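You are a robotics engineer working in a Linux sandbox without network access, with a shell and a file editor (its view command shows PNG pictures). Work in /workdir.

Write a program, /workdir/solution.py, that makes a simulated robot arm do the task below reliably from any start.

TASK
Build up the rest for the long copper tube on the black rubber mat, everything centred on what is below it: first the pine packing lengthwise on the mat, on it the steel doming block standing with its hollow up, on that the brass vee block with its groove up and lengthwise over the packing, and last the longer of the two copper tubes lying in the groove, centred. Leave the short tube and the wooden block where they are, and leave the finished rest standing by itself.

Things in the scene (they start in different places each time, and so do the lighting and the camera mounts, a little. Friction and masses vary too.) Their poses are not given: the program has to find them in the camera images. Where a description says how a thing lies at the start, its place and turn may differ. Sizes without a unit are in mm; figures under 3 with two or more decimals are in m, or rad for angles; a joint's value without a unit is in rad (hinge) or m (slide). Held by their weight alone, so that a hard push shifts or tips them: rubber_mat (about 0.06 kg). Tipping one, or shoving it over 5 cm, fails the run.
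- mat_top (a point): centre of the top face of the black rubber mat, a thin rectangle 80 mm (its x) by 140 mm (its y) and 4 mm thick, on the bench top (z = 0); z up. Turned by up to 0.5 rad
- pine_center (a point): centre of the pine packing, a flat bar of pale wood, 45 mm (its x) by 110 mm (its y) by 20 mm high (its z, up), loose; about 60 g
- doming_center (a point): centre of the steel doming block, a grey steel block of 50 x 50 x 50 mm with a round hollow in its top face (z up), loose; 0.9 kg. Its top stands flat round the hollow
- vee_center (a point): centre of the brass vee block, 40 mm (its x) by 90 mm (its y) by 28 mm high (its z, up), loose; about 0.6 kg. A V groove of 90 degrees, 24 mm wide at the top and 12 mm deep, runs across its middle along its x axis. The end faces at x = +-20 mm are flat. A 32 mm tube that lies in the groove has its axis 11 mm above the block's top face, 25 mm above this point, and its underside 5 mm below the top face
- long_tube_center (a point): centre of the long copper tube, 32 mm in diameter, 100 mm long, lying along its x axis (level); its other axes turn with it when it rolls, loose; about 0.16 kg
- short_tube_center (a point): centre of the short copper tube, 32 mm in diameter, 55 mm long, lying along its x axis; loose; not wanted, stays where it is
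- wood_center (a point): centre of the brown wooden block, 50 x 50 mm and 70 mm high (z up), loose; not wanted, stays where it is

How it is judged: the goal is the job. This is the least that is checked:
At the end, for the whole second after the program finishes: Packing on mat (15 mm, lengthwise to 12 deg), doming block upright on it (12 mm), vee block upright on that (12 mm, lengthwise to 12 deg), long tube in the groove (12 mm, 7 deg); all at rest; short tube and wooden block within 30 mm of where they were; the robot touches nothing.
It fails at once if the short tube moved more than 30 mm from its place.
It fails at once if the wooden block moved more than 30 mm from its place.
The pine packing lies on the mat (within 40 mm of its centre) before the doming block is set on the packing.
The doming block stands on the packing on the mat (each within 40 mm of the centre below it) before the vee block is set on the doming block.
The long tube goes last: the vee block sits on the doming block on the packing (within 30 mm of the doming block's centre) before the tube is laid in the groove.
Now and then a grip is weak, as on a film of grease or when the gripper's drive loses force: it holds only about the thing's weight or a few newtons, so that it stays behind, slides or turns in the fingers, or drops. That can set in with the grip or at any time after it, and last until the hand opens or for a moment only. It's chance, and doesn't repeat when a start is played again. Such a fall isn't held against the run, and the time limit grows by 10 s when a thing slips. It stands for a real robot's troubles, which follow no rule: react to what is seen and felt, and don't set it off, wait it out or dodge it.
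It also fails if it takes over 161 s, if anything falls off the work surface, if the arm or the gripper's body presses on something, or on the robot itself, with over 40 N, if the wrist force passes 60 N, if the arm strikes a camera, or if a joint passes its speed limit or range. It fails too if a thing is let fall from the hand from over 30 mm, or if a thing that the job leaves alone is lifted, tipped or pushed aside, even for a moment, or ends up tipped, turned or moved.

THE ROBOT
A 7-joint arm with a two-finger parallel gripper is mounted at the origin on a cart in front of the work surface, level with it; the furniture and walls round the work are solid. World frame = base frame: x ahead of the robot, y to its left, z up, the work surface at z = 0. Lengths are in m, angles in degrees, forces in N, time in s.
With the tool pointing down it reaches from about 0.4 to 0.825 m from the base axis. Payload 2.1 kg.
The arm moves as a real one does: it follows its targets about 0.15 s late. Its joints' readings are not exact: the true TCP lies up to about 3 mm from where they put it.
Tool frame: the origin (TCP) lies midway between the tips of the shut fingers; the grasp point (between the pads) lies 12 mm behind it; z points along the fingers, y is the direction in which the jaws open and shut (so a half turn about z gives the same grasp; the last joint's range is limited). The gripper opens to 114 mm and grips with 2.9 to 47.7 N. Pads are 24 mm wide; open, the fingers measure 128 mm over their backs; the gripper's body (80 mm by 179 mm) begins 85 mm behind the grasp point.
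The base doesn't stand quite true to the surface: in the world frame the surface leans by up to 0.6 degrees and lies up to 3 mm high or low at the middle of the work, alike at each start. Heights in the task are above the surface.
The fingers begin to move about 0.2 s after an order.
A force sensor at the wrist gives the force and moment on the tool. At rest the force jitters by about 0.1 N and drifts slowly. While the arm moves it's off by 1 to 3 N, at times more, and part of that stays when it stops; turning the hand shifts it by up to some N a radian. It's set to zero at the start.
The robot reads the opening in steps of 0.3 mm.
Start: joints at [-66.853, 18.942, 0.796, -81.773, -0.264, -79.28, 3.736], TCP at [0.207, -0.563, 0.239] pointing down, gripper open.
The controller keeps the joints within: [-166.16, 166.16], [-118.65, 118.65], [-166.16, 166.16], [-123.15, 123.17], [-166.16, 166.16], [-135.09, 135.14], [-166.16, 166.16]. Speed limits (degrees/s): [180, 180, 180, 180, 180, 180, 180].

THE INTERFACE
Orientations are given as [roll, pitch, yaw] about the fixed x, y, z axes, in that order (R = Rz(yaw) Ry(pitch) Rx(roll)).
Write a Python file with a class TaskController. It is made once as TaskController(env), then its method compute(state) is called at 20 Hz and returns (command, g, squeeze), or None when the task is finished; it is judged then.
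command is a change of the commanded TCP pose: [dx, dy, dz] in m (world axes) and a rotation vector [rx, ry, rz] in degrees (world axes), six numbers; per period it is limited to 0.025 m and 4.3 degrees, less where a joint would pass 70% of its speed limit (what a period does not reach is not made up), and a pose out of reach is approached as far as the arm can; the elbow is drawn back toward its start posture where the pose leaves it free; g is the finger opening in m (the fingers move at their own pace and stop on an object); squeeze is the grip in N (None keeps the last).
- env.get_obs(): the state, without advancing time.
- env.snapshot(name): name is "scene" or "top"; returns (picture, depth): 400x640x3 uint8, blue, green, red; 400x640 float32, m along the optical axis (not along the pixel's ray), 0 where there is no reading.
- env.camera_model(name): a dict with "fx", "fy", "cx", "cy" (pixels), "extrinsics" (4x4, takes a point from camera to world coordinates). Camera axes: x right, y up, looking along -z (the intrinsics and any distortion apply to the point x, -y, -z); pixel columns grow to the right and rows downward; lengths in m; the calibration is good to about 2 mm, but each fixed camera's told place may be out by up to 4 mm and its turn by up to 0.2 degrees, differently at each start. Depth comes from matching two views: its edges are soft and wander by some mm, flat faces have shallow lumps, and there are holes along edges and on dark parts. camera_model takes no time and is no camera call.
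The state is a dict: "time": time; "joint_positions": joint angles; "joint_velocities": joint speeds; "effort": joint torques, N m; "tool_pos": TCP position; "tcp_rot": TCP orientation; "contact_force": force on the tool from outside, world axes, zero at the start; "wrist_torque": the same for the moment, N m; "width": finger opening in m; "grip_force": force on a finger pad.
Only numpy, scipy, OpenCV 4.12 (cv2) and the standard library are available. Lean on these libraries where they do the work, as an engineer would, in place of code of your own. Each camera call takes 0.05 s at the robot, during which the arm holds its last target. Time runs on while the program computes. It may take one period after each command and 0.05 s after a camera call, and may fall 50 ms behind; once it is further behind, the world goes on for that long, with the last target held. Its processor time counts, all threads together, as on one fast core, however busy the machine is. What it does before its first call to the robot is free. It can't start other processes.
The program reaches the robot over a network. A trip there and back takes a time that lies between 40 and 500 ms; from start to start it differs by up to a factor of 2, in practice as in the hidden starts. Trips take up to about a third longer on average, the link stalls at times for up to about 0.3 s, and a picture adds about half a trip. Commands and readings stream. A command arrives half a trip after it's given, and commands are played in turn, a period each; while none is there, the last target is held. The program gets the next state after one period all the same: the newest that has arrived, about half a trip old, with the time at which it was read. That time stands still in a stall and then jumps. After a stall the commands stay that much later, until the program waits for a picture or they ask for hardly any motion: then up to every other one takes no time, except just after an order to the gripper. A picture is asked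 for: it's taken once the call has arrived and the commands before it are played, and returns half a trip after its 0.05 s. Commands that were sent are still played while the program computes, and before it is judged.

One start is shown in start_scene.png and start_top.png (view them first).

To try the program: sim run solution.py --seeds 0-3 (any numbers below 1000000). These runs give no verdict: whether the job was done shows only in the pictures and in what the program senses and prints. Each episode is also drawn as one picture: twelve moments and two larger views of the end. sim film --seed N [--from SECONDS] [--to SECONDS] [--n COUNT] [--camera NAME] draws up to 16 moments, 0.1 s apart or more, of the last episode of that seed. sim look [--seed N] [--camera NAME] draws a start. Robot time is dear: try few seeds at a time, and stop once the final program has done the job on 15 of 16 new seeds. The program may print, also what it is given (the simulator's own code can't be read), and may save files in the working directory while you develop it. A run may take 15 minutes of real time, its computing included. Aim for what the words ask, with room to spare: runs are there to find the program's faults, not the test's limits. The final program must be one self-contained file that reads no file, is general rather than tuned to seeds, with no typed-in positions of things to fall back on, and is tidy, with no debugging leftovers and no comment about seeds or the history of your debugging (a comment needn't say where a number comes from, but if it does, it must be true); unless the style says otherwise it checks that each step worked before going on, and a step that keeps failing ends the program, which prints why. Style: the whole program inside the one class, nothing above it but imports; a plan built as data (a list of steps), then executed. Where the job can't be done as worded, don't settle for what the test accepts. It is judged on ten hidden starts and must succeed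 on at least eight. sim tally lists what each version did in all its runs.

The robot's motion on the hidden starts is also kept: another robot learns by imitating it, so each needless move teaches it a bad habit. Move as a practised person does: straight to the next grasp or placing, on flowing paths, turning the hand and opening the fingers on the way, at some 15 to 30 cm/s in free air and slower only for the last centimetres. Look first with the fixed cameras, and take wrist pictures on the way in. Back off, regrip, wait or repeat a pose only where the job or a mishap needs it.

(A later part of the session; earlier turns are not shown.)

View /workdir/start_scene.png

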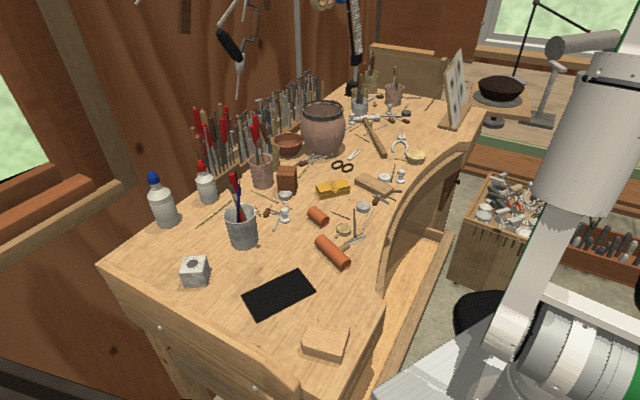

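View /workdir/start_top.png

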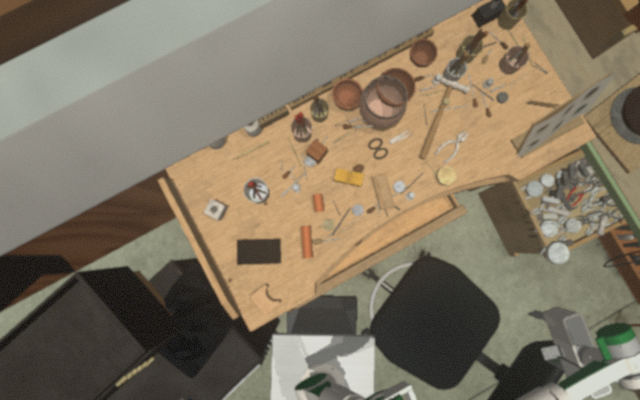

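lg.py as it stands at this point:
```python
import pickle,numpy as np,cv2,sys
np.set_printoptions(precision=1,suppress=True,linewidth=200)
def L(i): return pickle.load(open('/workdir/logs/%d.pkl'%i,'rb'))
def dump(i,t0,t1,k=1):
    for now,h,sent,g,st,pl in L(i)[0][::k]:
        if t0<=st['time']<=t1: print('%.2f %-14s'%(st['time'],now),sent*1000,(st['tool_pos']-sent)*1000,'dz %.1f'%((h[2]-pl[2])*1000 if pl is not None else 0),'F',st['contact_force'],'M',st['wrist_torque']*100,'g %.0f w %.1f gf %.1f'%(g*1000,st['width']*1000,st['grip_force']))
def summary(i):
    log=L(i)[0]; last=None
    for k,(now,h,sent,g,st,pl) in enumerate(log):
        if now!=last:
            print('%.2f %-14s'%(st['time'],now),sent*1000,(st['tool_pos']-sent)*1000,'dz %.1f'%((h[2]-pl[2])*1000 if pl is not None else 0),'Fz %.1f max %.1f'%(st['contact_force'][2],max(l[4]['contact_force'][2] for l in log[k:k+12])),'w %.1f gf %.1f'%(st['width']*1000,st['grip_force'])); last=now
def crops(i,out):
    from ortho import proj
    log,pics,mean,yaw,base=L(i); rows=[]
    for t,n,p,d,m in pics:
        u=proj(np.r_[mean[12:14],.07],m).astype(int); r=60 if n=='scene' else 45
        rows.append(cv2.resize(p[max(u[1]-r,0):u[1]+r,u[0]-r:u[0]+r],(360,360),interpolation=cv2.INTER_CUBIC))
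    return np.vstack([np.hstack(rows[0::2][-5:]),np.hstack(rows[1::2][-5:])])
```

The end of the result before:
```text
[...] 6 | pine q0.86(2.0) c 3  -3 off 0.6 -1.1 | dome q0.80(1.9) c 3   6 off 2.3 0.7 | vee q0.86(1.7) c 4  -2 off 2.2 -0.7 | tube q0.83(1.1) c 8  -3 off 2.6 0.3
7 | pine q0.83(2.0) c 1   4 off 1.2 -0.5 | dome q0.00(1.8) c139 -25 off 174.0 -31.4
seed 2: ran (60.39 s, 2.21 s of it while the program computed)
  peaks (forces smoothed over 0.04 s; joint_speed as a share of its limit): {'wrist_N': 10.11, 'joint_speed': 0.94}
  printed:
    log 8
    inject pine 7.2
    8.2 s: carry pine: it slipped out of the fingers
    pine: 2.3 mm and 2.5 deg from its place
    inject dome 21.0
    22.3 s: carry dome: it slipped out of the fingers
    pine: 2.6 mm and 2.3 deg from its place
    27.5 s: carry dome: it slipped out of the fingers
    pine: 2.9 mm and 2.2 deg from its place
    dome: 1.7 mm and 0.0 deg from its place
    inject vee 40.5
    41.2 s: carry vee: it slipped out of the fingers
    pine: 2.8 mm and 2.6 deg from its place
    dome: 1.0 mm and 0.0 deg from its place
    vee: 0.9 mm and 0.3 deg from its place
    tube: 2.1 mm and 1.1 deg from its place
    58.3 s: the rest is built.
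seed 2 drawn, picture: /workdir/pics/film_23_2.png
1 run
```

```bash
cd /workdir; python3 - <<'E'
from lg import *
summary(8)
for i in range(9):
    log=L(i)[0]; v=np.array([l[4]['joint_velocities'] for l in log]); k=np.unravel_index(abs(v).argmax(),v.shape); print(i,abs(v).max(0),log[k[0]][0],log[k[0]][4]['time'])
dump(8,25.6,28.4)
E
```

View /workdir/pics/film_23_2.png

```text
0.00 reach pine     [ 207. -563.  239.] [ 4.   3.1 -2.6] dz 226.6 Fz 0.0 max 0.2 w 113.7 gf 0.0
5.35 grip pine      [634.6   6.9   9.1] [1.  0.  9.7] dz -3.3 Fz -0.3 max 0.4 w 73.1 gf 0.0
5.99 carry pine     [634.6   6.9   9.1] [-1.4 -0.1 -1.5] dz -3.3 Fz -0.3 max -0.2 w 45.0 gf 20.0
8.25 let_go pine    [453.4 222.2  54.1] [  7.5 -11.7  22.9] dz 41.7 Fz 0.0 max 0.2 w 0.6 gf 0.0
9.00 resurvey pine  [453.4 222.2  54.1] [ 0.4 -0.2 -0.4] dz 41.7 Fz 0.0 max 0.1 w 45.3 gf 0.0
9.19 reach pine     [453.4 222.2  54.1] [-0.  -0.4 -0.8] dz 41.7 Fz -0.0 max -0.0 w 69.9 gf 0.0
13.21 grip pine      [543.7 105.8   8.7] [ 0.3 -0.2  3.2] dz -3.7 Fz 1.8 max 2.3 w 73.1 gf 0.9
13.86 carry pine     [543.7 105.8   8.7] [-1.5 -1.5 -1.4] dz -3.7 Fz 0.3 max 0.6 w 45.3 gf 19.8
16.21 set_down pine  [451.4 227.3  22.1] [ 3.3 -0.1 29.3] dz 9.7 Fz -1.2 max -0.6 w 45.3 gf 19.7
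17.45 release pine   [451.4 227.3  11.4] [ 0.4 -0.3 -0.5] dz -1.0 Fz 6.4 max 9.7 w 45.3 gf 19.8
17.76 reach dome     [451.4 227.3  11.4] [ 0.3 -0.3 -0.6] dz -38.0 Fz 9.2 max 9.3 w 45.3 gf 19.8
20.11 grip dome      [498.2  58.7  25.2] [ 2.3 -0.  22.3] dz -24.3 Fz -0.1 max 5.4 w 78.1 gf 0.0
20.98 carry dome     [498.2  58.7  25.2] [-2.9 -1.5 -0.6] dz -24.3 Fz 4.2 max 5.4 w 50.6 gf 45.6
22.27 let_go dome    [477.  136.1  82.5] [ 11.4 -28.4   1.1] dz 33.0 Fz 0.2 max 0.9 w 0.6 gf 0.0
23.02 resurvey dome  [477.  136.1  82.5] [-0.1 -0.4 -0. ] dz 33.0 Fz 0.3 max 0.5 w 45.3 gf 0.0
23.23 reach dome     [477.  136.1  82.5] [-0.6 -0.5 -0.3] dz 33.0 Fz 0.3 max 0.5 w 72.2 gf 0.0
25.58 grip dome      [497.7  59.9  25.2] [ 0.7 -0.8  9.8] dz -24.3 Fz 0.2 max 0.3 w 78.1 gf 0.0
26.23 carry dome     [497.7  59.9  25.2] [-0.4 -0.5 -0.4] dz -24.3 Fz 0.8 max 1.0 w 51.2 gf 45.3
27.48 let_go dome    [476.6 137.3  82.5] [ 11.4 -30.2   0.8] dz 33.0 Fz -0.6 max 0.3 w 0.6 gf 0.0
28.23 resurvey dome  [476.6 137.3  82.5] [ 0.2 -0.2 -0.2] dz 33.0 Fz 0.1 max 0.2 w 44.1 gf 0.0
28.36 reach dome     [476.6 137.3  82.5] [ 0.  -0.3 -0.1] dz 33.0 Fz 0.1 max 0.2 w 61.0 gf 0.0
30.63 grip dome      [496.4  59.1  25.2] [ 1.1 -0.8 16.2] dz -24.3 Fz -0.1 max 0.2 w 78.1 gf 0.0
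31.59 carry dome     [496.4  59.1  25.2] [-0.4 -0.5 -0.4] dz -24.3 Fz 0.6 max 1.8 w 50.6 gf 45.9
33.28 set_down dome  [451.7 228.8  70.4] [  5.2 -23.9  11.9] dz 21.0 Fz -9.3 max -8.3 w 50.6 gf 45.9
34.88 release dome   [451.7 228.8  49.9] [ 0.2 -0.  -0.6] dz 0.4 Fz 1.2 max 9.1 w 50.6 gf 45.9
35.18 reach vee      [451.7 228.8  49.9] [ 0.1 -0.  -0.6] dz -32.6 Fz 3.6 max 3.6 w 50.6 gf 45.9
38.38 grip vee       [573.8 -91.6   8.2] [0.7 0.7 7.7] dz -74.2 Fz 0.1 max 1.9 w 68.1 gf 0.0
39.30 carry vee      [573.8 -91.6   8.2] [ 0.2 -0.  -1.1] dz -74.2 Fz 0.0 max 1.9 w 39.7 gf 46.9
41.22 let_go vee     [478.7 161.7 120.1] [ 19.3 -35.3  -3.2] dz 37.6 Fz 1.4 max 1.4 w 0.6 gf 0.0
41.99 resurvey vee   [478.7 161.7 120.1] [0.6 0.6 0.8] dz 37.6 Fz 0.1 max 0.3 w 45.3 gf 0.0
42.19 reach vee      [478.7 161.7 120.1] [0.5 0.2 0.3] dz 37.6 Fz -0.0 max 0.6 w 66.9 gf 0.0
44.77 grip vee       [527.7  81.3   8.5] [ 0.1 -1.8 17.3] dz -73.9 Fz 0.1 max 0.1 w 68.1 gf 0.0
45.48 carry vee      [527.7  81.3   8.5] [ 1.3 -0.3 -0.3] dz -73.9 Fz -3.3 max 0.5 w 39.7 gf 46.9
47.17 set_down vee   [451.9 228.3  99.4] [  7.7 -10.5  14.6] dz 16.9 Fz -7.6 max -6.8 w 39.7 gf 46.9
48.58 release vee    [451.9 228.3  82.9] [ 0.6 -0.6 -0.6] dz 0.5 Fz 1.3 max 7.2 w 39.7 gf 46.9
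48.88 reach tube     [451.9 228.3  82.9] [ 0.9 -0.5 -0.7] dz -28.5 Fz 6.3 max 6.3 w 39.7 gf 46.9
52.43 grip tube      [546.8 378.9  15.9] [ 1.5 -0.5  7.9] dz -95.6 Fz -1.0 max 0.5 w 60.1 gf 0.0
53.16 carry tube     [546.8 378.9  15.9] [-2.2  1.8 -1.1] dz -95.6 Fz 0.5 max 0.5 w 31.7 gf 25.0
55.00 set_down tube  [451.1 228.2 126. ] [ 4.2  4.  21.3] dz 14.6 Fz -1.2 max -1.2 w 31.7 gf 25.0
56.71 release tube   [451.1 228.2 109. ] [ 0.3 -0.2 -0.6] dz -2.5 Fz 4.0 max 7.2 w 31.7 gf 25.0
57.01 withdraw tube  [451.1 228.2 109. ] [ 0.3 -0.2 -0.6] dz -2.5 Fz 6.4 max 6.4 w 31.7 gf 25.0
58.30 check tube     [451.1 228.2 219. ] [ 0.1 -0.2 -7.2] dz 107.5 Fz -0.1 max -0.1 w 60.1 gf 0.0
0 [30.9 31.7 12.8 37.3 10.  24.2 70.1] carry tube 30.9333
1 [31.9 30.4 15.4 36.4 14.9 24.4 98.4] carry tube 31.3
2 [25.7 32.2 19.2 33.4 15.4 24.7 80.4] reach vee 18.4583
3 [25.7 26.1 10.4 38.   5.2 24.8 87. ] reach vee 18.5583
4 [27.8 21.4 16.7 30.3  9.3 23.8 63.2] reach vee 18.6
5 [29.9 29.7 14.9 38.9 15.9 26.6 80.2] carry vee 22.7667
6 [30.  32.5 20.1 35.2 14.8 26.9 83.2] reach vee 20.9667
7 [29.8 22.6  9.2 25.4  7.1 21.  90.3] reach dome 11.175
8 [31.2 28.5 19.1 26.3 17.6 24.3 90.9] carry vee 46.925
25.62 grip dome      [497.7  59.9  25.2] [ 0.6 -0.9  7.2] dz -24.3 F [-0.5  0.4  0.1] M [-2.7  2.6  0.4] g 0 w 78.1 gf 0.0
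25.68 grip dome      [497.7  59.9  25.2] [ 0.5 -0.7  4.3] dz -24.3 F [-0.3  0.2  0.2] M [-0.4  3.2 -0.5] g 0 w 78.1 gf 0.0
25.73 grip dome      [497.7  59.9  25.2] [ 0.4 -0.6  2.5] dz -24.3 F [-0.5  0.3  0.1] M [-0.9  3.4 -1. ] g 0 w 78.1 gf 0.0
25.77 grip dome      [497.7  59.9  25.2] [ 0.4 -0.4  1.4] dz -24.3 F [-0.4  0.1  0.1] M [-0.9  3.4 -0.1] g 0 w 78.1 gf 0.0
25.84 grip dome      [497.7  59.9  25.2] [ 0.4 -0.3  0.4] dz -24.3 F [-0.2  0.3  0. ] M [-0.5  3.2  1.1] g 0 w 78.1 gf 0.0
25.88 grip dome      [497.7  59.9  25.2] [ 0.4 -0.2  0.1] dz -24.3 F [-0.2  0.1  0.1] M [-0.7  3.3  0.6] g 0 w 78.1 gf 0.0
25.93 grip dome      [497.7  59.9  25.2] [ 0.5 -0.2 -0.1] dz -24.3 F [-0.1  0.1  0.1] M [-0.7  3.8 -0.2] g 0 w 78.1 gf 0.0
25.99 grip dome      [497.7  59.9  25.2] [ 0.5 -0.1 -0.2] dz -24.3 F [-0.1  0.1  0.1] M [-0.5  3.6  0.2] g 0 w 77.0 gf 0.0
26.03 grip dome      [497.7  59.9  25.2] [ 0.5 -0.1 -0.2] dz -24.3 F [-0.1  0.2  0.2] M [-2.4  3.7  0.4] g 0 w 73.4 gf 0.0
26.08 grip dome      [497.7  59.9  25.2] [ 0.4 -0.  -0.3] dz -24.3 F [-0.1  0.1  0.3] M [-0.1  4.3  0.4] g 0 w 67.5 gf 0.0
26.13 grip dome      [497.7  59.9  25.2] [ 0.4 -0.  -0.3] dz -24.3 F [-0.1  0.3  0.2] M [-2.4  3.4  0.2] g 0 w 61.3 gf 0.0
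26.18 grip dome      [497.7  59.9  25.2] [ 0.4 -0.  -0.3] dz -24.3 F [-0.2  0.1  0.2] M [-1.   3.6  1. ] g 0 w 54.5 gf 0.0
26.23 carry dome     [497.7  59.9  25.2] [-0.4 -0.5 -0.4] dz -24.3 F [-0.5 -0.2  0.8] M [0.4 0.5 1.7] g 0 w 51.2 gf 45.3
26.28 carry dome     [497.7  59.9  25.3] [-0.4 -0.5 -0.5] dz -24.2 F [-0.6 -0.3  0.7] M [-7.1  0.6 -0. ] g 0 w 51.2 gf 45.3
26.32 carry dome     [497.7  59.9  25.7] [-0.4 -0.5 -0.9] dz -23.8 F [-0.6 -0.3  0.9] M [-7.1  1.7  0.3] g 0 w 51.2 gf 45.3
26.38 carry dome     [497.7  59.9  26.7] [-0.4 -0.5 -1.9] dz -22.7 F [-0.6 -0.4  0.9] M [-3.3  3.   0.6] g 0 w 51.2 gf 45.3
26.43 carry dome     [497.7  59.9  28.6] [-0.1 -0.5 -3.9] dz -20.8 F [-0.1 -1.1  1. ] M [-16.2  -3.5   1.1] g 0 w 49.7 gf 34.7
26.48 carry dome     [497.7  59.9  31.7] [ 0.1 -0.1 -7. ] dz -17.7 F [-0.7 -0.1  1. ] M [ 6.5  0.7 -1. ] g 0 w 49.7 gf 30.5
26.53 carry dome     [497.7  59.9  36.1] [  0.1  -0.1 -11.4] dz -13.3 F [-0.8 -0.3  0.9] M [-0.1 -0.3 -0.2] g 0 w 49.7 gf 30.1
26.58 carry dome     [497.7  59.9  41.8] [  0.1  -0.1 -17.1] dz -7.7 F [-0.8 -0.5  0.8] M [ 2.5 -1.6 -0.6] g 0 w 49.7 gf 30.0
26.62 carry dome     [497.6  60.   48.5] [  0.2  -0.3 -23.7] dz -1.0 F [-0.7 -0.4  0.8] M [ 1.4 -0.7 -0.3] g 0 w 49.7 gf 30.0
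26.69 carry dome     [497.5  60.5  55.5] [  0.3  -0.7 -30.8] dz 6.1 F [-0.7 -0.3  0.9] M [ 2.6  0.2 -0.7] g 0 w 49.7 gf 30.0
26.74 carry dome     [497.2  61.6  62.5] [  0.6  -1.8 -37.7] dz 13.0 F [ 0.8 -0.5 -2.6] M [  3.6 -28.8   1.6] g 0 w 49.7 gf 30.0
26.78 carry dome     [496.7  63.6  68.7] [  0.6  -3.5 -43.3] dz 19.3 F [ 1.8  0.6 -2.9] M [ 26.1 -49.7  -0.3] g 0 w 49.7 gf 30.0
26.83 carry dome     [495.8  66.7  73.8] [ -0.2  -6.2 -46.1] dz 24.4 F [ 0.4  0.5 -3.1] M [ 18.6 -28.7  -1.5] g 0 w 49.7 gf 30.0
26.88 carry dome     [494.6  71.2  77.5] [  0.1 -10.2 -46.8] dz 28.1 F [-0.1  0.3 -3.8] M [ 15.  -20.1  -0.7] g 0 w 49.7 gf 30.0
26.93 carry dome     [493.   76.9  80. ] [  1.4 -15.8 -43.1] dz 30.6 F [-1.2  0.7 -3.7] M [13.2 -4.7 -0.8] g 0 w 49.7 gf 30.0
26.98 carry dome     [491.1  84.   81.5] [  3.4 -23.8 -38. ] dz 32.0 F [-1.3  0.2 -3.6] M [-3.3  5.8 -2. ] g 0 w 49.7 gf 30.0
27.03 carry dome     [488.8  92.4  82.2] [  6.1 -32.8 -31.6] dz 32.7 F [-0.7  0.3 -2.5] M [-2.5  6.8  0.3] g 0 w 49.1 gf 29.9
27.08 carry dome     [486.2 102.1  82.4] [ 11.3 -41.8 -24.1] dz 33.0 F [ 1.   1.1 -0.6] M [ -4.1 -10.8  -0.3] g 0 w 37.6 gf 0.0
27.13 carry dome     [483.6 111.5  82.4] [ 13.9 -49.4 -17.3] dz 33.0 F [-0.1  0.4 -0.2] M [-0.6  3.7 -0.7] g 0 w 24.0 gf 0.0
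27.18 carry dome     [481.4 119.8  82.5] [ 15.6 -55.4 -11.8] dz 33.0 F [-0.1 -0.3  0.1] M [-5.4  1.8  0.5] g 0 w 10.7 gf 0.0
27.23 carry dome     [479.5 126.6  82.5] [ 16.3 -58.1  -7.6] dz 33.0 F [ 0.3 -0.8 -0.5] M [-4.1  2.8 -1.1] g 0 w 3.8 gf 0.0
27.28 carry dome     [478.  132.   82.5] [ 16.3 -57.8  -4.6] dz 33.0 F [ 0.3  0.2 -0.6] M [-5.6  2.7 -0. ] g 0 w 1.2 gf 0.0
27.32 carry dome     [477.1 135.5  82.5] [ 15.8 -55.6  -2.8] dz 33.0 F [-0.2  0.2 -0.1] M [-5.4  4.2  0.3] g 0 w 0.6 gf 0.0
27.38 carry dome     [476.6 137.3  82.5] [ 14.7 -47.6  -0.7] dz 33.0 F [-0.9  0.6 -0.1] M [-3.4  3.5  2.2] g 0 w 0.6 gf 0.0
27.43 carry dome     [476.6 137.3  82.5] [ 13.6 -38.    0.5] dz 33.0 F [-1.   0.4  0.4] M [-0.2 -2.7 -0.3] g 0 w 0.6 gf 0.0
27.48 let_go dome    [476.6 137.3  82.5] [ 11.4 -30.2   0.8] dz 33.0 F [-0.1  0.3 -0.6] M [-0.   3.5 -0.4] g 78 w 0.6 gf 0.0
27.52 let_go dome    [476.6 137.3  82.5] [  8.5 -21.1   0.7] dz 33.0 F [-0.4  0.3  0. ] M [-0.5  2.9 -0.2] g 78 w 0.6 gf 0.0
27.58 let_go dome    [476.6 137.3  82.5] [  5.3 -11.4   0.4] dz 33.0 F [-0.6  0.9 -0.6] M [ 5.1  4.7 -1.1] g 78 w 0.6 gf 0.0
27.63 let_go dome    [476.6 137.3  82.5] [ 3.5 -6.4  0.2] dz 33.0 F [-0.4  0.4 -0.5] M [-0.1  4.2  0.1] g 78 w 0.6 gf 0.0
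27.66 let_go dome    [476.6 137.3  82.5] [ 2.8 -4.4  0.1] dz 33.0 F [-0.7  0.5  0. ] M [ 1.6  5.  -0.5] g 78 w 0.6 gf 0.0
27.73 let_go dome    [476.6 137.3  82.5] [ 1.4 -1.  -0.1] dz 33.0 F [-0.3  1.3  0.3] M [2.9 5.5 0. ] g 78 w 0.6 gf 0.0
27.78 let_go dome    [476.6 137.3  82.5] [ 0.8 -0.1 -0.2] dz 33.0 F [-0.2  0.5  0.2] M [-0.3  4.6 -0.7] g 78 w 0.6 gf 0.0
27.83 let_go dome    [476.6 137.3  82.5] [ 0.6  0.4 -0.3] dz 33.0 F [-0.5  0.4  0. ] M [0.  3.5 0.7] g 78 w 0.6 gf 0.0
27.88 let_go dome    [476.6 137.3  82.5] [ 0.5  0.7 -0.3] dz 33.0 F [-0.4  0.4  0.1] M [-0.9  2.5 -0.3] g 78 w 0.6 gf 0.0
27.93 let_go dome    [476.6 137.3  82.5] [ 0.4  0.9 -0.3] dz 33.0 F [-0.4  0.7 -0. ] M [ 0.   3.6 -0.8] g 78 w 5.0 gf 0.0
27.98 let_go dome    [476.6 137.3  82.5] [ 0.4  0.7 -0.3] dz 33.0 F [-0.1  0.6  0. ] M [-0.7  2.9 -1.6] g 78 w 11.0 gf 0.0
28.03 let_go dome    [476.6 137.3  82.5] [ 0.4  0.4 -0.3] dz 33.0 F [-0.1  0.4 -0. ] M [-1.4  2.2 -0.6] g 78 w 17.2 gf 0.0
28.08 let_go dome    [476.6 137.3  82.5] [ 0.3  0.2 -0.2] dz 33.0 F [-0.2  0.6  0.1] M [-2.   3.3  1.1] g 78 w 24.0 gf 0.0
28.14 let_go dome    [476.6 137.3  82.5] [ 0.3  0.  -0.2] dz 33.0 F [-0.2  0.5  0.1] M [0.5 2.7 0.6] g 78 w 31.7 gf 0.0
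28.18 let_go dome    [476.6 137.3  82.5] [ 0.2 -0.1 -0.2] dz 33.0 F [-0.2  0.5  0.2] M [-0.6  2.6  0.5] g 78 w 37.3 gf 0.0
28.23 resurvey dome  [476.6 137.3  82.5] [ 0.2 -0.2 -0.2] dz 33.0 F [-0.1  0.6  0.1] M [-1.4  3.7 -0.7] g 78 w 44.1 gf 0.0
28.28 resurvey dome  [476.6 137.3  82.5] [ 0.1 -0.2 -0.2] dz 33.0 F [-0.3  0.5  0.1] M [-1.2  3.5 -1.2] g 78 w 50.9 gf 0.0
28.34 resurvey dome  [476.6 137.3  82.5] [ 0.  -0.3 -0.1] dz 33.0 F [-0.2  0.5  0.2] M [-0.2  2.6  0.7] g 78 w 58.6 gf 0.0
28.36 resurvey dome  [476.6 137.3  82.5] [ 0.  -0.3 -0.1] dz 33.0 F [-0.2  0.6  0.1] M [-1.1  2.9 -1.5] g 78 w 61.0 gf 0.0
28.36 reach dome     [476.6 137.3  82.5] [ 0.  -0.3 -0.1] dz 33.0 F [-0.2  0.6  0.1] M [-1.1  2.9 -1.5] g 78 w 61.0 gf 0.0
```

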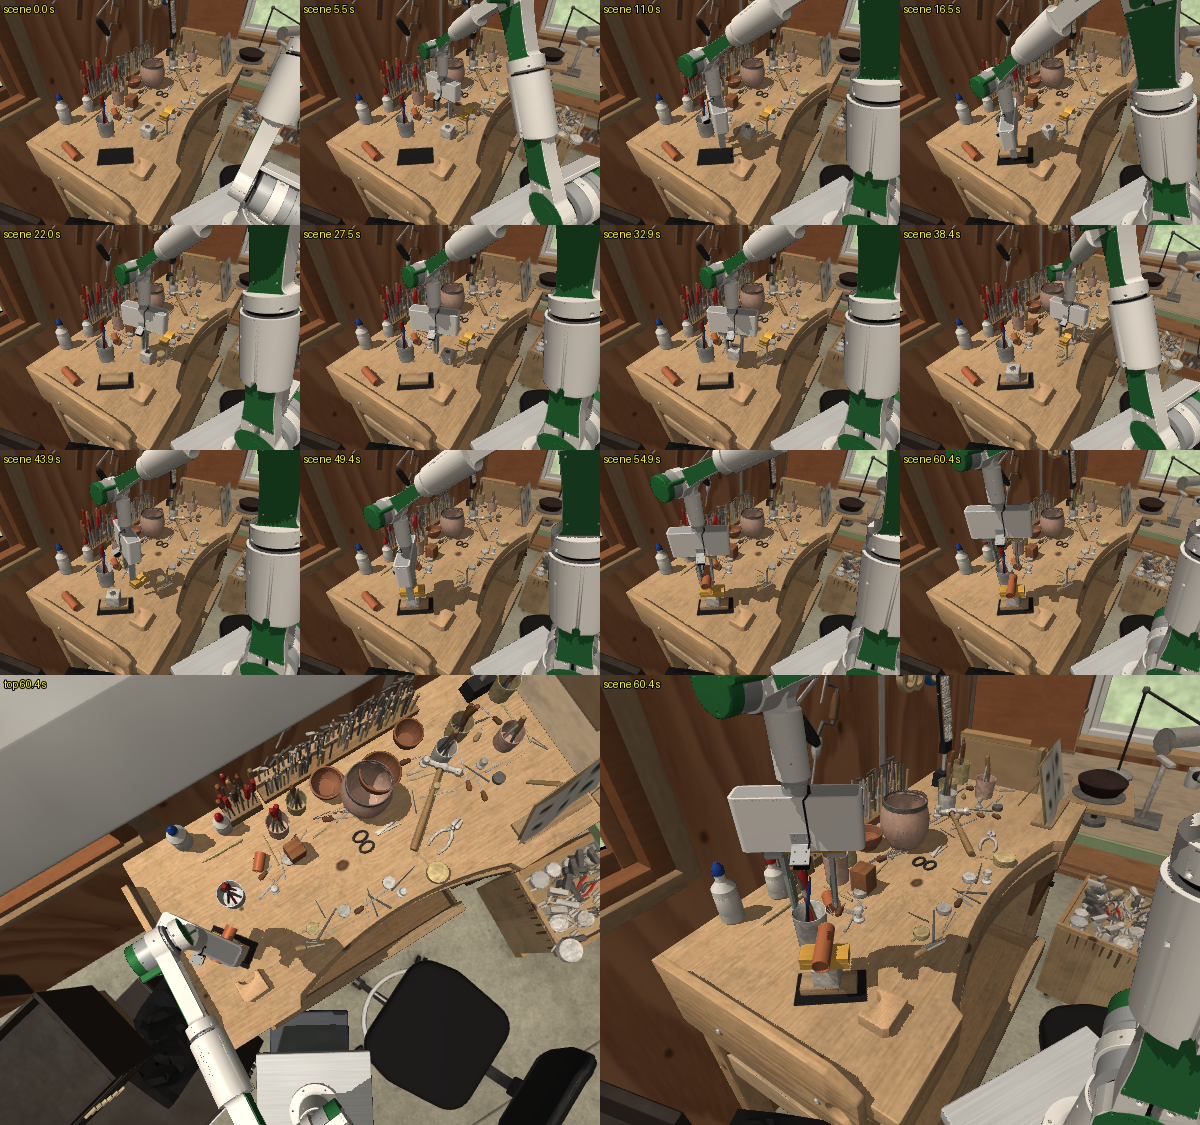

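```bash
cd /workdir; python3 - <<'E'
from lg import *
for i in (8,0,4):
    log=L(i)[0]; log=[l for a,l in zip(log,log[1:]) if l[4]['time']>a[4]['time']]
    t=np.array([l[4]['time'] for l in log]); q=np.array([l[4]['joint_positions'] for l in log]); v=np.array([l[4]['joint_velocities'] for l in log])
    r=np.diff(q,axis=0)-(v[1:]+v[:-1])/2*np.diff(t)[:,None]; r[np.diff(t)>.12]=0
    for k in np.argsort(-abs(r).max(1))[:7]: print(i,log[k][0],'%.2f'%t[k],r[k],v[k],v[k+1],'%.1f'%(log[k+1][4]['width']*1000))
dump(8,12.4,14.4,2); dump(8,44.5,45.9,1)
E
```

```text
8 carry dome 26.43 [-0.  -0.   0.  -0.   0.  -0.  -2.2] [ 2.2  0.5 -1.6  0.5  1.3  2.2 82.9] [-0.8 -0.   0.3  0.2  0.6 -0.3  1.7] 49.7
8 carry dome 26.38 [-0.  -0.   0.  -0.  -0.1 -0.  -2.1] [-0.  -0.   0.3 -0.  -0.4  0.   0.5] [ 2.2  0.5 -1.6  0.5  1.3  2.2 82.9] 49.7
8 reach dome 19.25 [-0.  -0.  -0.2  0.   1.4  0.2 -0.9] [ -5.9  -0.6   1.6  -0.4 -15.4  -7.2 -20.3] [-12.2  -1.1  15.9  -0.8 -17.6  -7.7 -11.1] 78.1
8 reach dome 19.15 [ 0.1  0.  -0.1  0.  -0.1  0.   0.9] [-25.4  -2.3   2.6  -0.7  -1.1  -1.3 -85.8] [-11.7  -1.5  -7.2  -0.4   1.4  -2.  -43.2] 78.1
8 reach dome 19.31 [ 0.2  0.  -0.2 -0.   0.4  0.3 -0.8] [-12.2  -1.1  15.9  -0.8 -17.6  -7.7 -11.1] [-15.9  -1.1   7.    1.3   4.9   3.3 -73.8] 78.1
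8 reach vee 44.02 [ 0.   0.  -0.1 -0.  -0.1  0.   0.6] [-19.4   5.8   2.8   1.2  -0.2   3.5 -61.8] [ -8.8   2.8  -3.2   0.7   1.6   0.9 -28.1] 68.1
8 carry dome 21.62 [ 0.  -0.   0.   0.  -0.  -0.   0.4] [ 1.3 -5.5 -0.   3.8  0.1 -9.8  9.1] [  0.9  -7.7  -0.2   5.2   0.8 -14.1  -5.1] 50.0
0 withdraw tube 33.89 [-0.  -0.  -0.  -0.   0.  -0.  -0.5] [ 1.1  0.6 -3.4  0.3 -1.6 -1.3 -6.3] [ 0.6  0.2 -4.1  0.1 -4.6 -3.2  5.8] 59.8
0 withdraw tube 33.83 [ 0.  -0.   0.  -0.  -0.1  0.1  0.5] [ 1.   0.4 -3.9  0.5  1.2  0.6 -7.2] [ 1.1  0.6 -3.4  0.3 -1.6 -1.3 -6.3] 59.5
0 withdraw tube 33.67 [ 0.1  0.   0.2 -0.  -0.4 -0.  -0.2] [ 1.9  0.1  0.4  1.4  6.8 -0.1  3.7] [ 5.  -0.4  1.9  0.   2.2  0.1  5.4] 50.6
0 withdraw tube 33.79 [-0.   0.  -0.  -0.   0.   0.  -0.3] [ 2.9  0.4 -0.7  0.1 -6.6  1.2 15. ] [ 1.   0.4 -3.9  0.5  1.2  0.6 -7.2] 58.3
0 carry dome 13.73 [ 0.1 -0.  -0.  -0.  -0.3 -0.   0.1] [ 0.2 -2.8  0.8 -0.3  8.5 -8.  -2.4] [  4.   -7.2   0.3   1.4  -2.7 -17.5   1.1] 50.0
0 carry dome 13.89 [ 0.  -0.  -0.   0.1 -0.  -0.1  0.3] [  4.  -12.   -2.5   7.2  -7.  -13.    7.9] [  2.8 -14.3  -1.6   9.5  -4.7 -11.6   3.6] 49.7
0 withdraw tube 33.74 [-0.1  0.  -0.1  0.   0.3  0.  -0.3] [ 5.  -0.4  1.9  0.   2.2  0.1  5.4] [ 2.9  0.4 -0.7  0.1 -6.6  1.2 15. ] 56.2
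4 set_down tube 31.09 [-0.  -0.   0.  -0.  -0.  -0.  -0.5] [ 2.3  1.3 -3.6 -0.5  1.7 -1.1 10.6] [ 1.9  1.3 -3.4 -0.4  0.9 -0.  -0.4] 31.7
4 carry pine 6.05 [-0.  -0.   0.   0.   0.1  0.3 -0. ] [  3.9 -10.9  -2.8  -0.2   2.8  -9.2   6.8] [  7.4 -12.2  -5.   -9.    0.5  -2.9  12.5] 45.0
4 reach pine 2.21 [ 0.   0.  -0.  -0.  -0.2  0.1  0.1] [17.6 -6.1  7.3 -7.1  5.   1.5 17.6] [16.2 -5.8  4.9 -7.2 -1.9  0.3 19.9] 73.7
4 set_down dome 16.47 [-0.   0.  -0.  -0.   0.   0.1 -0.2] [ 0.6  1.5 -0.6 -0.9  0.3  2.4 -0.1] [ 0.8  0.6 -0.4  1.3 -1.6 -2.3  4.6] 49.7
4 reach vee 18.60 [-0.   0.   0.   0.  -0.   0.1 -0.2] [-11.4  21.4  13.6  28.7  -9.2  -3.4 -63.2] [-11.2  21.3  12.5  27.1  -9.3  -7.7 -55.1] 68.1
4 carry vee 22.10 [ 0.  -0.  -0.  -0.   0.   0.   0.2] [  9.3 -15.  -11.9 -23.    3.8   3.   46.1] [  7.9 -12.  -10.  -20.6   3.   10.   40.4] 39.7
4 reach tube 24.35 [-0.   0.   0.  -0.1  0.   0.1 -0. ] [-0.7 -0.1  0.6  0.9 -0.7 -1.9  0.7] [-0.8 -0.5  0.7  0.1 -0.2  0.9  0.4] 54.5
12.47 reach pine     [543.7 105.8  22. ] [1.5 1.8 9.6] dz 9.6 F [0.9 0.9 2. ] M [ 19.1 -14.6  -2. ] g 73 w 73.1 gf 0.9
12.56 reach pine     [543.7 105.8  19.5] [1.2 1.4 9.4] dz 7.1 F [1.1 1.4 2.1] M [ 20.5 -14.3  -2.3] g 73 w 73.1 gf 0.9
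12.66 reach pine     [543.7 105.8  17. ] [0.9 0.9 9.1] dz 4.6 F [1.1 1.3 2.3] M [ 20.5 -13.4  -3.5] g 73 w 73.1 gf 1.0
12.74 reach pine     [543.7 105.8  14.5] [0.7 0.6 9.3] dz 2.1 F [1.3 1.6 2.3] M [ 20.1 -13.8  -3.8] g 73 w 73.1 gf 1.0
12.85 reach pine     [543.7 105.8  12. ] [0.5 0.2 8.9] dz -0.4 F [0.9 1.9 2.4] M [ 18.5 -13.4  -2.8] g 73 w 73.1 gf 1.0
12.94 reach pine     [543.7 105.8  10. ] [0.5 0.  8.6] dz -2.4 F [1.1 1.4 2.2] M [ 16.9 -13.5  -1.5] g 73 w 73.1 gf 0.9
13.05 reach pine     [543.7 105.8   8.9] [ 0.4 -0.1  6.9] dz -3.5 F [1.3 1.7 2. ] M [ 15.6 -13.8  -2.7] g 73 w 73.1 gf 0.9
13.16 reach pine     [543.7 105.8   8.7] [ 0.4 -0.2  4.4] dz -3.7 F [1.3 1.3 2. ] M [ 15.9 -12.6  -1.5] g 73 w 73.1 gf 0.9
13.26 grip pine      [543.7 105.8   8.7] [ 0.3 -0.2  2.1] dz -3.7 F [1.1 1.9 2.1] M [ 14.7 -14.1  -2. ] g 0 w 73.1 gf 0.9
13.36 grip pine      [543.7 105.8   8.7] [ 0.3 -0.2  0.5] dz -3.7 F [1.2 1.4 2. ] M [ 14.6 -14.6  -0.7] g 0 w 73.1 gf 1.0
13.46 grip pine      [543.7 105.8   8.7] [ 0.3 -0.1 -0.2] dz -3.7 F [1.1 1.2 2.1] M [ 14.8 -15.3  -0.4] g 0 w 73.1 gf 1.0
13.56 grip pine      [543.7 105.8   8.7] [ 0.3 -0.1 -0.4] dz -3.7 F [1.3 1.3 2.3] M [ 15.5 -18.7  -0.2] g 0 w 73.1 gf 1.1
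13.66 grip pine      [543.7 105.8   8.7] [-1.3 -1.1 -1.2] dz -3.7 F [-0.1  0.2 -0. ] M [-2.9  5.5  0.9] g 0 w 67.5 gf 0.0
13.75 grip pine      [543.7 105.8   8.7] [-1.2 -1.6 -1.4] dz -3.7 F [-0.1  0.2 -0.1] M [-1.8  3.5 -1.9] g 0 w 56.2 gf 0.0
13.86 carry pine     [543.7 105.8   8.7] [-1.5 -1.5 -1.4] dz -3.7 F [0.  0.  0.3] M [-0.3  4.7  1.1] g 0 w 45.3 gf 19.8
13.96 carry pine     [543.7 105.8   9.3] [-1.4 -1.3 -2. ] dz -3.1 F [0.1 0.2 0.2] M [-8.3  2.7 -0.2] g 0 w 45.3 gf 19.7
14.06 carry pine     [543.7 105.8  12.3] [-1.4 -1.2 -5. ] dz -0.1 F [ 0.1 -0.1  0.6] M [-8.3  3.8 -0.6] g 0 w 45.3 gf 19.7
14.16 carry pine     [543.7 105.8  19.9] [ -1.4  -1.2 -12.6] dz 7.4 F [ 0.1  0.1 -0.1] M [-5.8  5.8  0.9] g 0 w 45.3 gf 19.7
14.25 carry pine     [543.7 105.8  32.8] [ -0.9  -0.8 -25.3] dz 20.4 F [-0.   0.2 -0.9] M [-1.4  4.3 -1.5] g 0 w 45.3 gf 19.7
14.36 carry pine     [543.7 105.8  49.8] [ -0.7  -0.3 -41.3] dz 37.3 F [-0.   0.2 -0.9] M [-1.8  2.2  0.8] g 0 w 45.3 gf 19.7
44.52 reach vee      [527.7  81.3  10.8] [-2.9  3.7 52.9] dz -71.6 F [-1.1 -0.6  0.4] M [-1.5  2.3 -0.6] g 68 w 68.1 gf 0.0
44.58 reach vee      [527.7  81.3   9.6] [-1.4  1.2 44.4] dz -72.9 F [-1.  -0.6 -0.3] M [-2.2  2.5  0.7] g 68 w 68.1 gf 0.0
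44.62 reach vee      [527.7  81.3   8.9] [-0.7 -0.3 36.9] dz -73.6 F [-1.2 -0.6 -0.4] M [-1.1  4.  -0.3] g 68 w 68.1 gf 0.0
44.67 reach vee      [527.7  81.3   8.6] [-0.3 -1.1 30.8] dz -73.9 F [-0.5 -0.3 -0.6] M [-1.7  2.2 -0.2] g 68 w 68.1 gf 0.0
44.73 reach vee      [527.7  81.3   8.5] [-0.  -1.8 23. ] dz -73.9 F [-0.6 -0.2 -0.3] M [-2.   4.1 -0. ] g 68 w 68.1 gf 0.0
44.77 grip vee       [527.7  81.3   8.5] [ 0.1 -1.8 17.3] dz -73.9 F [-0.1 -0.5  0.1] M [-2.5  1.9  1.4] g 0 w 68.1 gf 0.0
44.83 grip vee       [527.7  81.3   8.5] [ 0.2 -1.6 12.6] dz -73.9 F [-0.5 -0.2 -0.1] M [-0.4  3.3  0.5] g 0 w 68.1 gf 0.0
44.88 grip vee       [527.7  81.3   8.5] [ 0.2 -1.2  8.9] dz -73.9 F [-1.   0.1  0. ] M [-1.9  3.6  0.1] g 0 w 68.1 gf 0.0
44.92 grip vee       [527.7  81.3   8.5] [ 0.3 -1.   6. ] dz -73.9 F [-0.7 -0.7 -0. ] M [-0.2  2.8 -0.6] g 0 w 68.1 gf 0.0
44.97 grip vee       [527.7  81.3   8.5] [ 0.3 -0.9  4.1] dz -73.9 F [-0.8 -0.7 -0.3] M [0.1 3.1 0.2] g 0 w 68.1 gf 0.0
45.02 grip vee       [527.7  81.3   8.5] [ 0.4 -0.8  2.4] dz -73.9 F [-0.9 -0.4 -0.2] M [-1.3  3.6 -0.3] g 0 w 68.1 gf 0.0
45.06 grip vee       [527.7  81.3   8.5] [ 0.4 -0.7  1.4] dz -73.9 F [-0.4 -0.3 -0.1] M [-1.   2.2 -0.7] g 0 w 68.1 gf 0.0
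45.12 grip vee       [527.7  81.3   8.5] [ 0.4 -0.7  0.4] dz -73.9 F [-0.4 -0.   0.1] M [-0.5  3.8 -0.5] g 0 w 68.1 gf 0.0
45.17 grip vee       [527.7  81.3   8.5] [ 0.5 -0.7  0.1] dz -73.9 F [-0.5 -0.2  0. ] M [-1.4  3.3 -0.3] g 0 w 68.1 gf 0.0
45.23 grip vee       [527.7  81.3   8.5] [ 0.5 -0.7 -0.1] dz -73.9 F [-0.7 -0.2  0. ] M [-1.7  2.9 -1.3] g 0 w 67.8 gf 0.0
45.27 grip vee       [527.7  81.3   8.5] [ 0.5 -0.6 -0.2] dz -73.9 F [-0.6 -0.2  0.1] M [0.4 3.5 0.6] g 0 w 65.1 gf 0.0
45.33 grip vee       [527.7  81.3   8.5] [ 0.5 -0.6 -0.2] dz -73.9 F [-0.6 -0.   0. ] M [-0.6  1.3 -0.4] g 0 w 58.6 gf 0.0
45.38 grip vee       [527.7  81.3   8.5] [ 0.5 -0.6 -0.3] dz -73.9 F [-0.4 -0.2 -0. ] M [-0.5  2.2 -1.8] g 0 w 52.4 gf 0.0
45.42 grip vee       [527.7  81.3   8.5] [ 0.5 -0.6 -0.3] dz -73.9 F [-0.4 -0.2  0.1] M [0.7 4.4 1.7] g 0 w 45.6 gf 0.0
45.48 carry vee      [527.7  81.3   8.5] [ 1.3 -0.3 -0.3] dz -73.9 F [ 0.3 -0.2 -3.3] M [  0.8 -20.1   1.1] g 0 w 39.7 gf 46.9
45.49 carry vee      [527.7  81.3   8.6] [ 1.2 -0.3 -0.4] dz -73.8 F [ 0.7 -0.3 -2. ] M [ -0.5 -30.4   0.4] g 0 w 39.7 gf 47.0
45.49 carry vee      [527.7  81.3   9.1] [ 1.2 -0.3 -0.9] dz -73.4 F [ 0.7 -0.3 -2. ] M [ -0.5 -30.4   0.4] g 0 w 39.7 gf 47.0
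45.62 carry vee      [527.7  81.3  10.2] [ 1.2 -0.3 -2. ] dz -72.3 F [ 0.3 -0.5  0.5] M [ -2.4 -24.3   0.1] g 0 w 39.7 gf 47.0
45.67 carry vee      [527.7  81.3  12.2] [ 1.2 -0.3 -4. ] dz -70.3 F [ 0.4 -0.8  0.1] M [ -3.6 -27.   -0.2] g 0 w 39.7 gf 47.0
45.73 carry vee      [527.7  81.3  15.3] [ 1.2 -0.3 -7.1] dz -67.1 F [ 0.8 -0.9 -0.5] M [ -5.2 -34.3   0.5] g 0 w 39.7 gf 47.0
45.77 carry vee      [527.7  81.3  19.8] [  1.   -0.3 -11.6] dz -62.6 F [ 0.5 -0.8 -0.1] M [ -4.4 -32.    0.5] g 0 w 39.7 gf 47.0
45.83 carry vee      [527.7  81.4  25.7] [  1.   -0.3 -17.5] dz -56.8 F [ 0.5 -0.6 -0.1] M [ -5.5 -32.2  -0.5] g 0 w 39.7 gf 47.0
45.88 carry vee      [527.4  81.8  32.9] [  1.1  -0.7 -24.6] dz -49.6 F [ 0.8 -0.7 -0.2] M [ -4.3 -38.5  -1.6] g 0 w 39.7 gf 47.0
```

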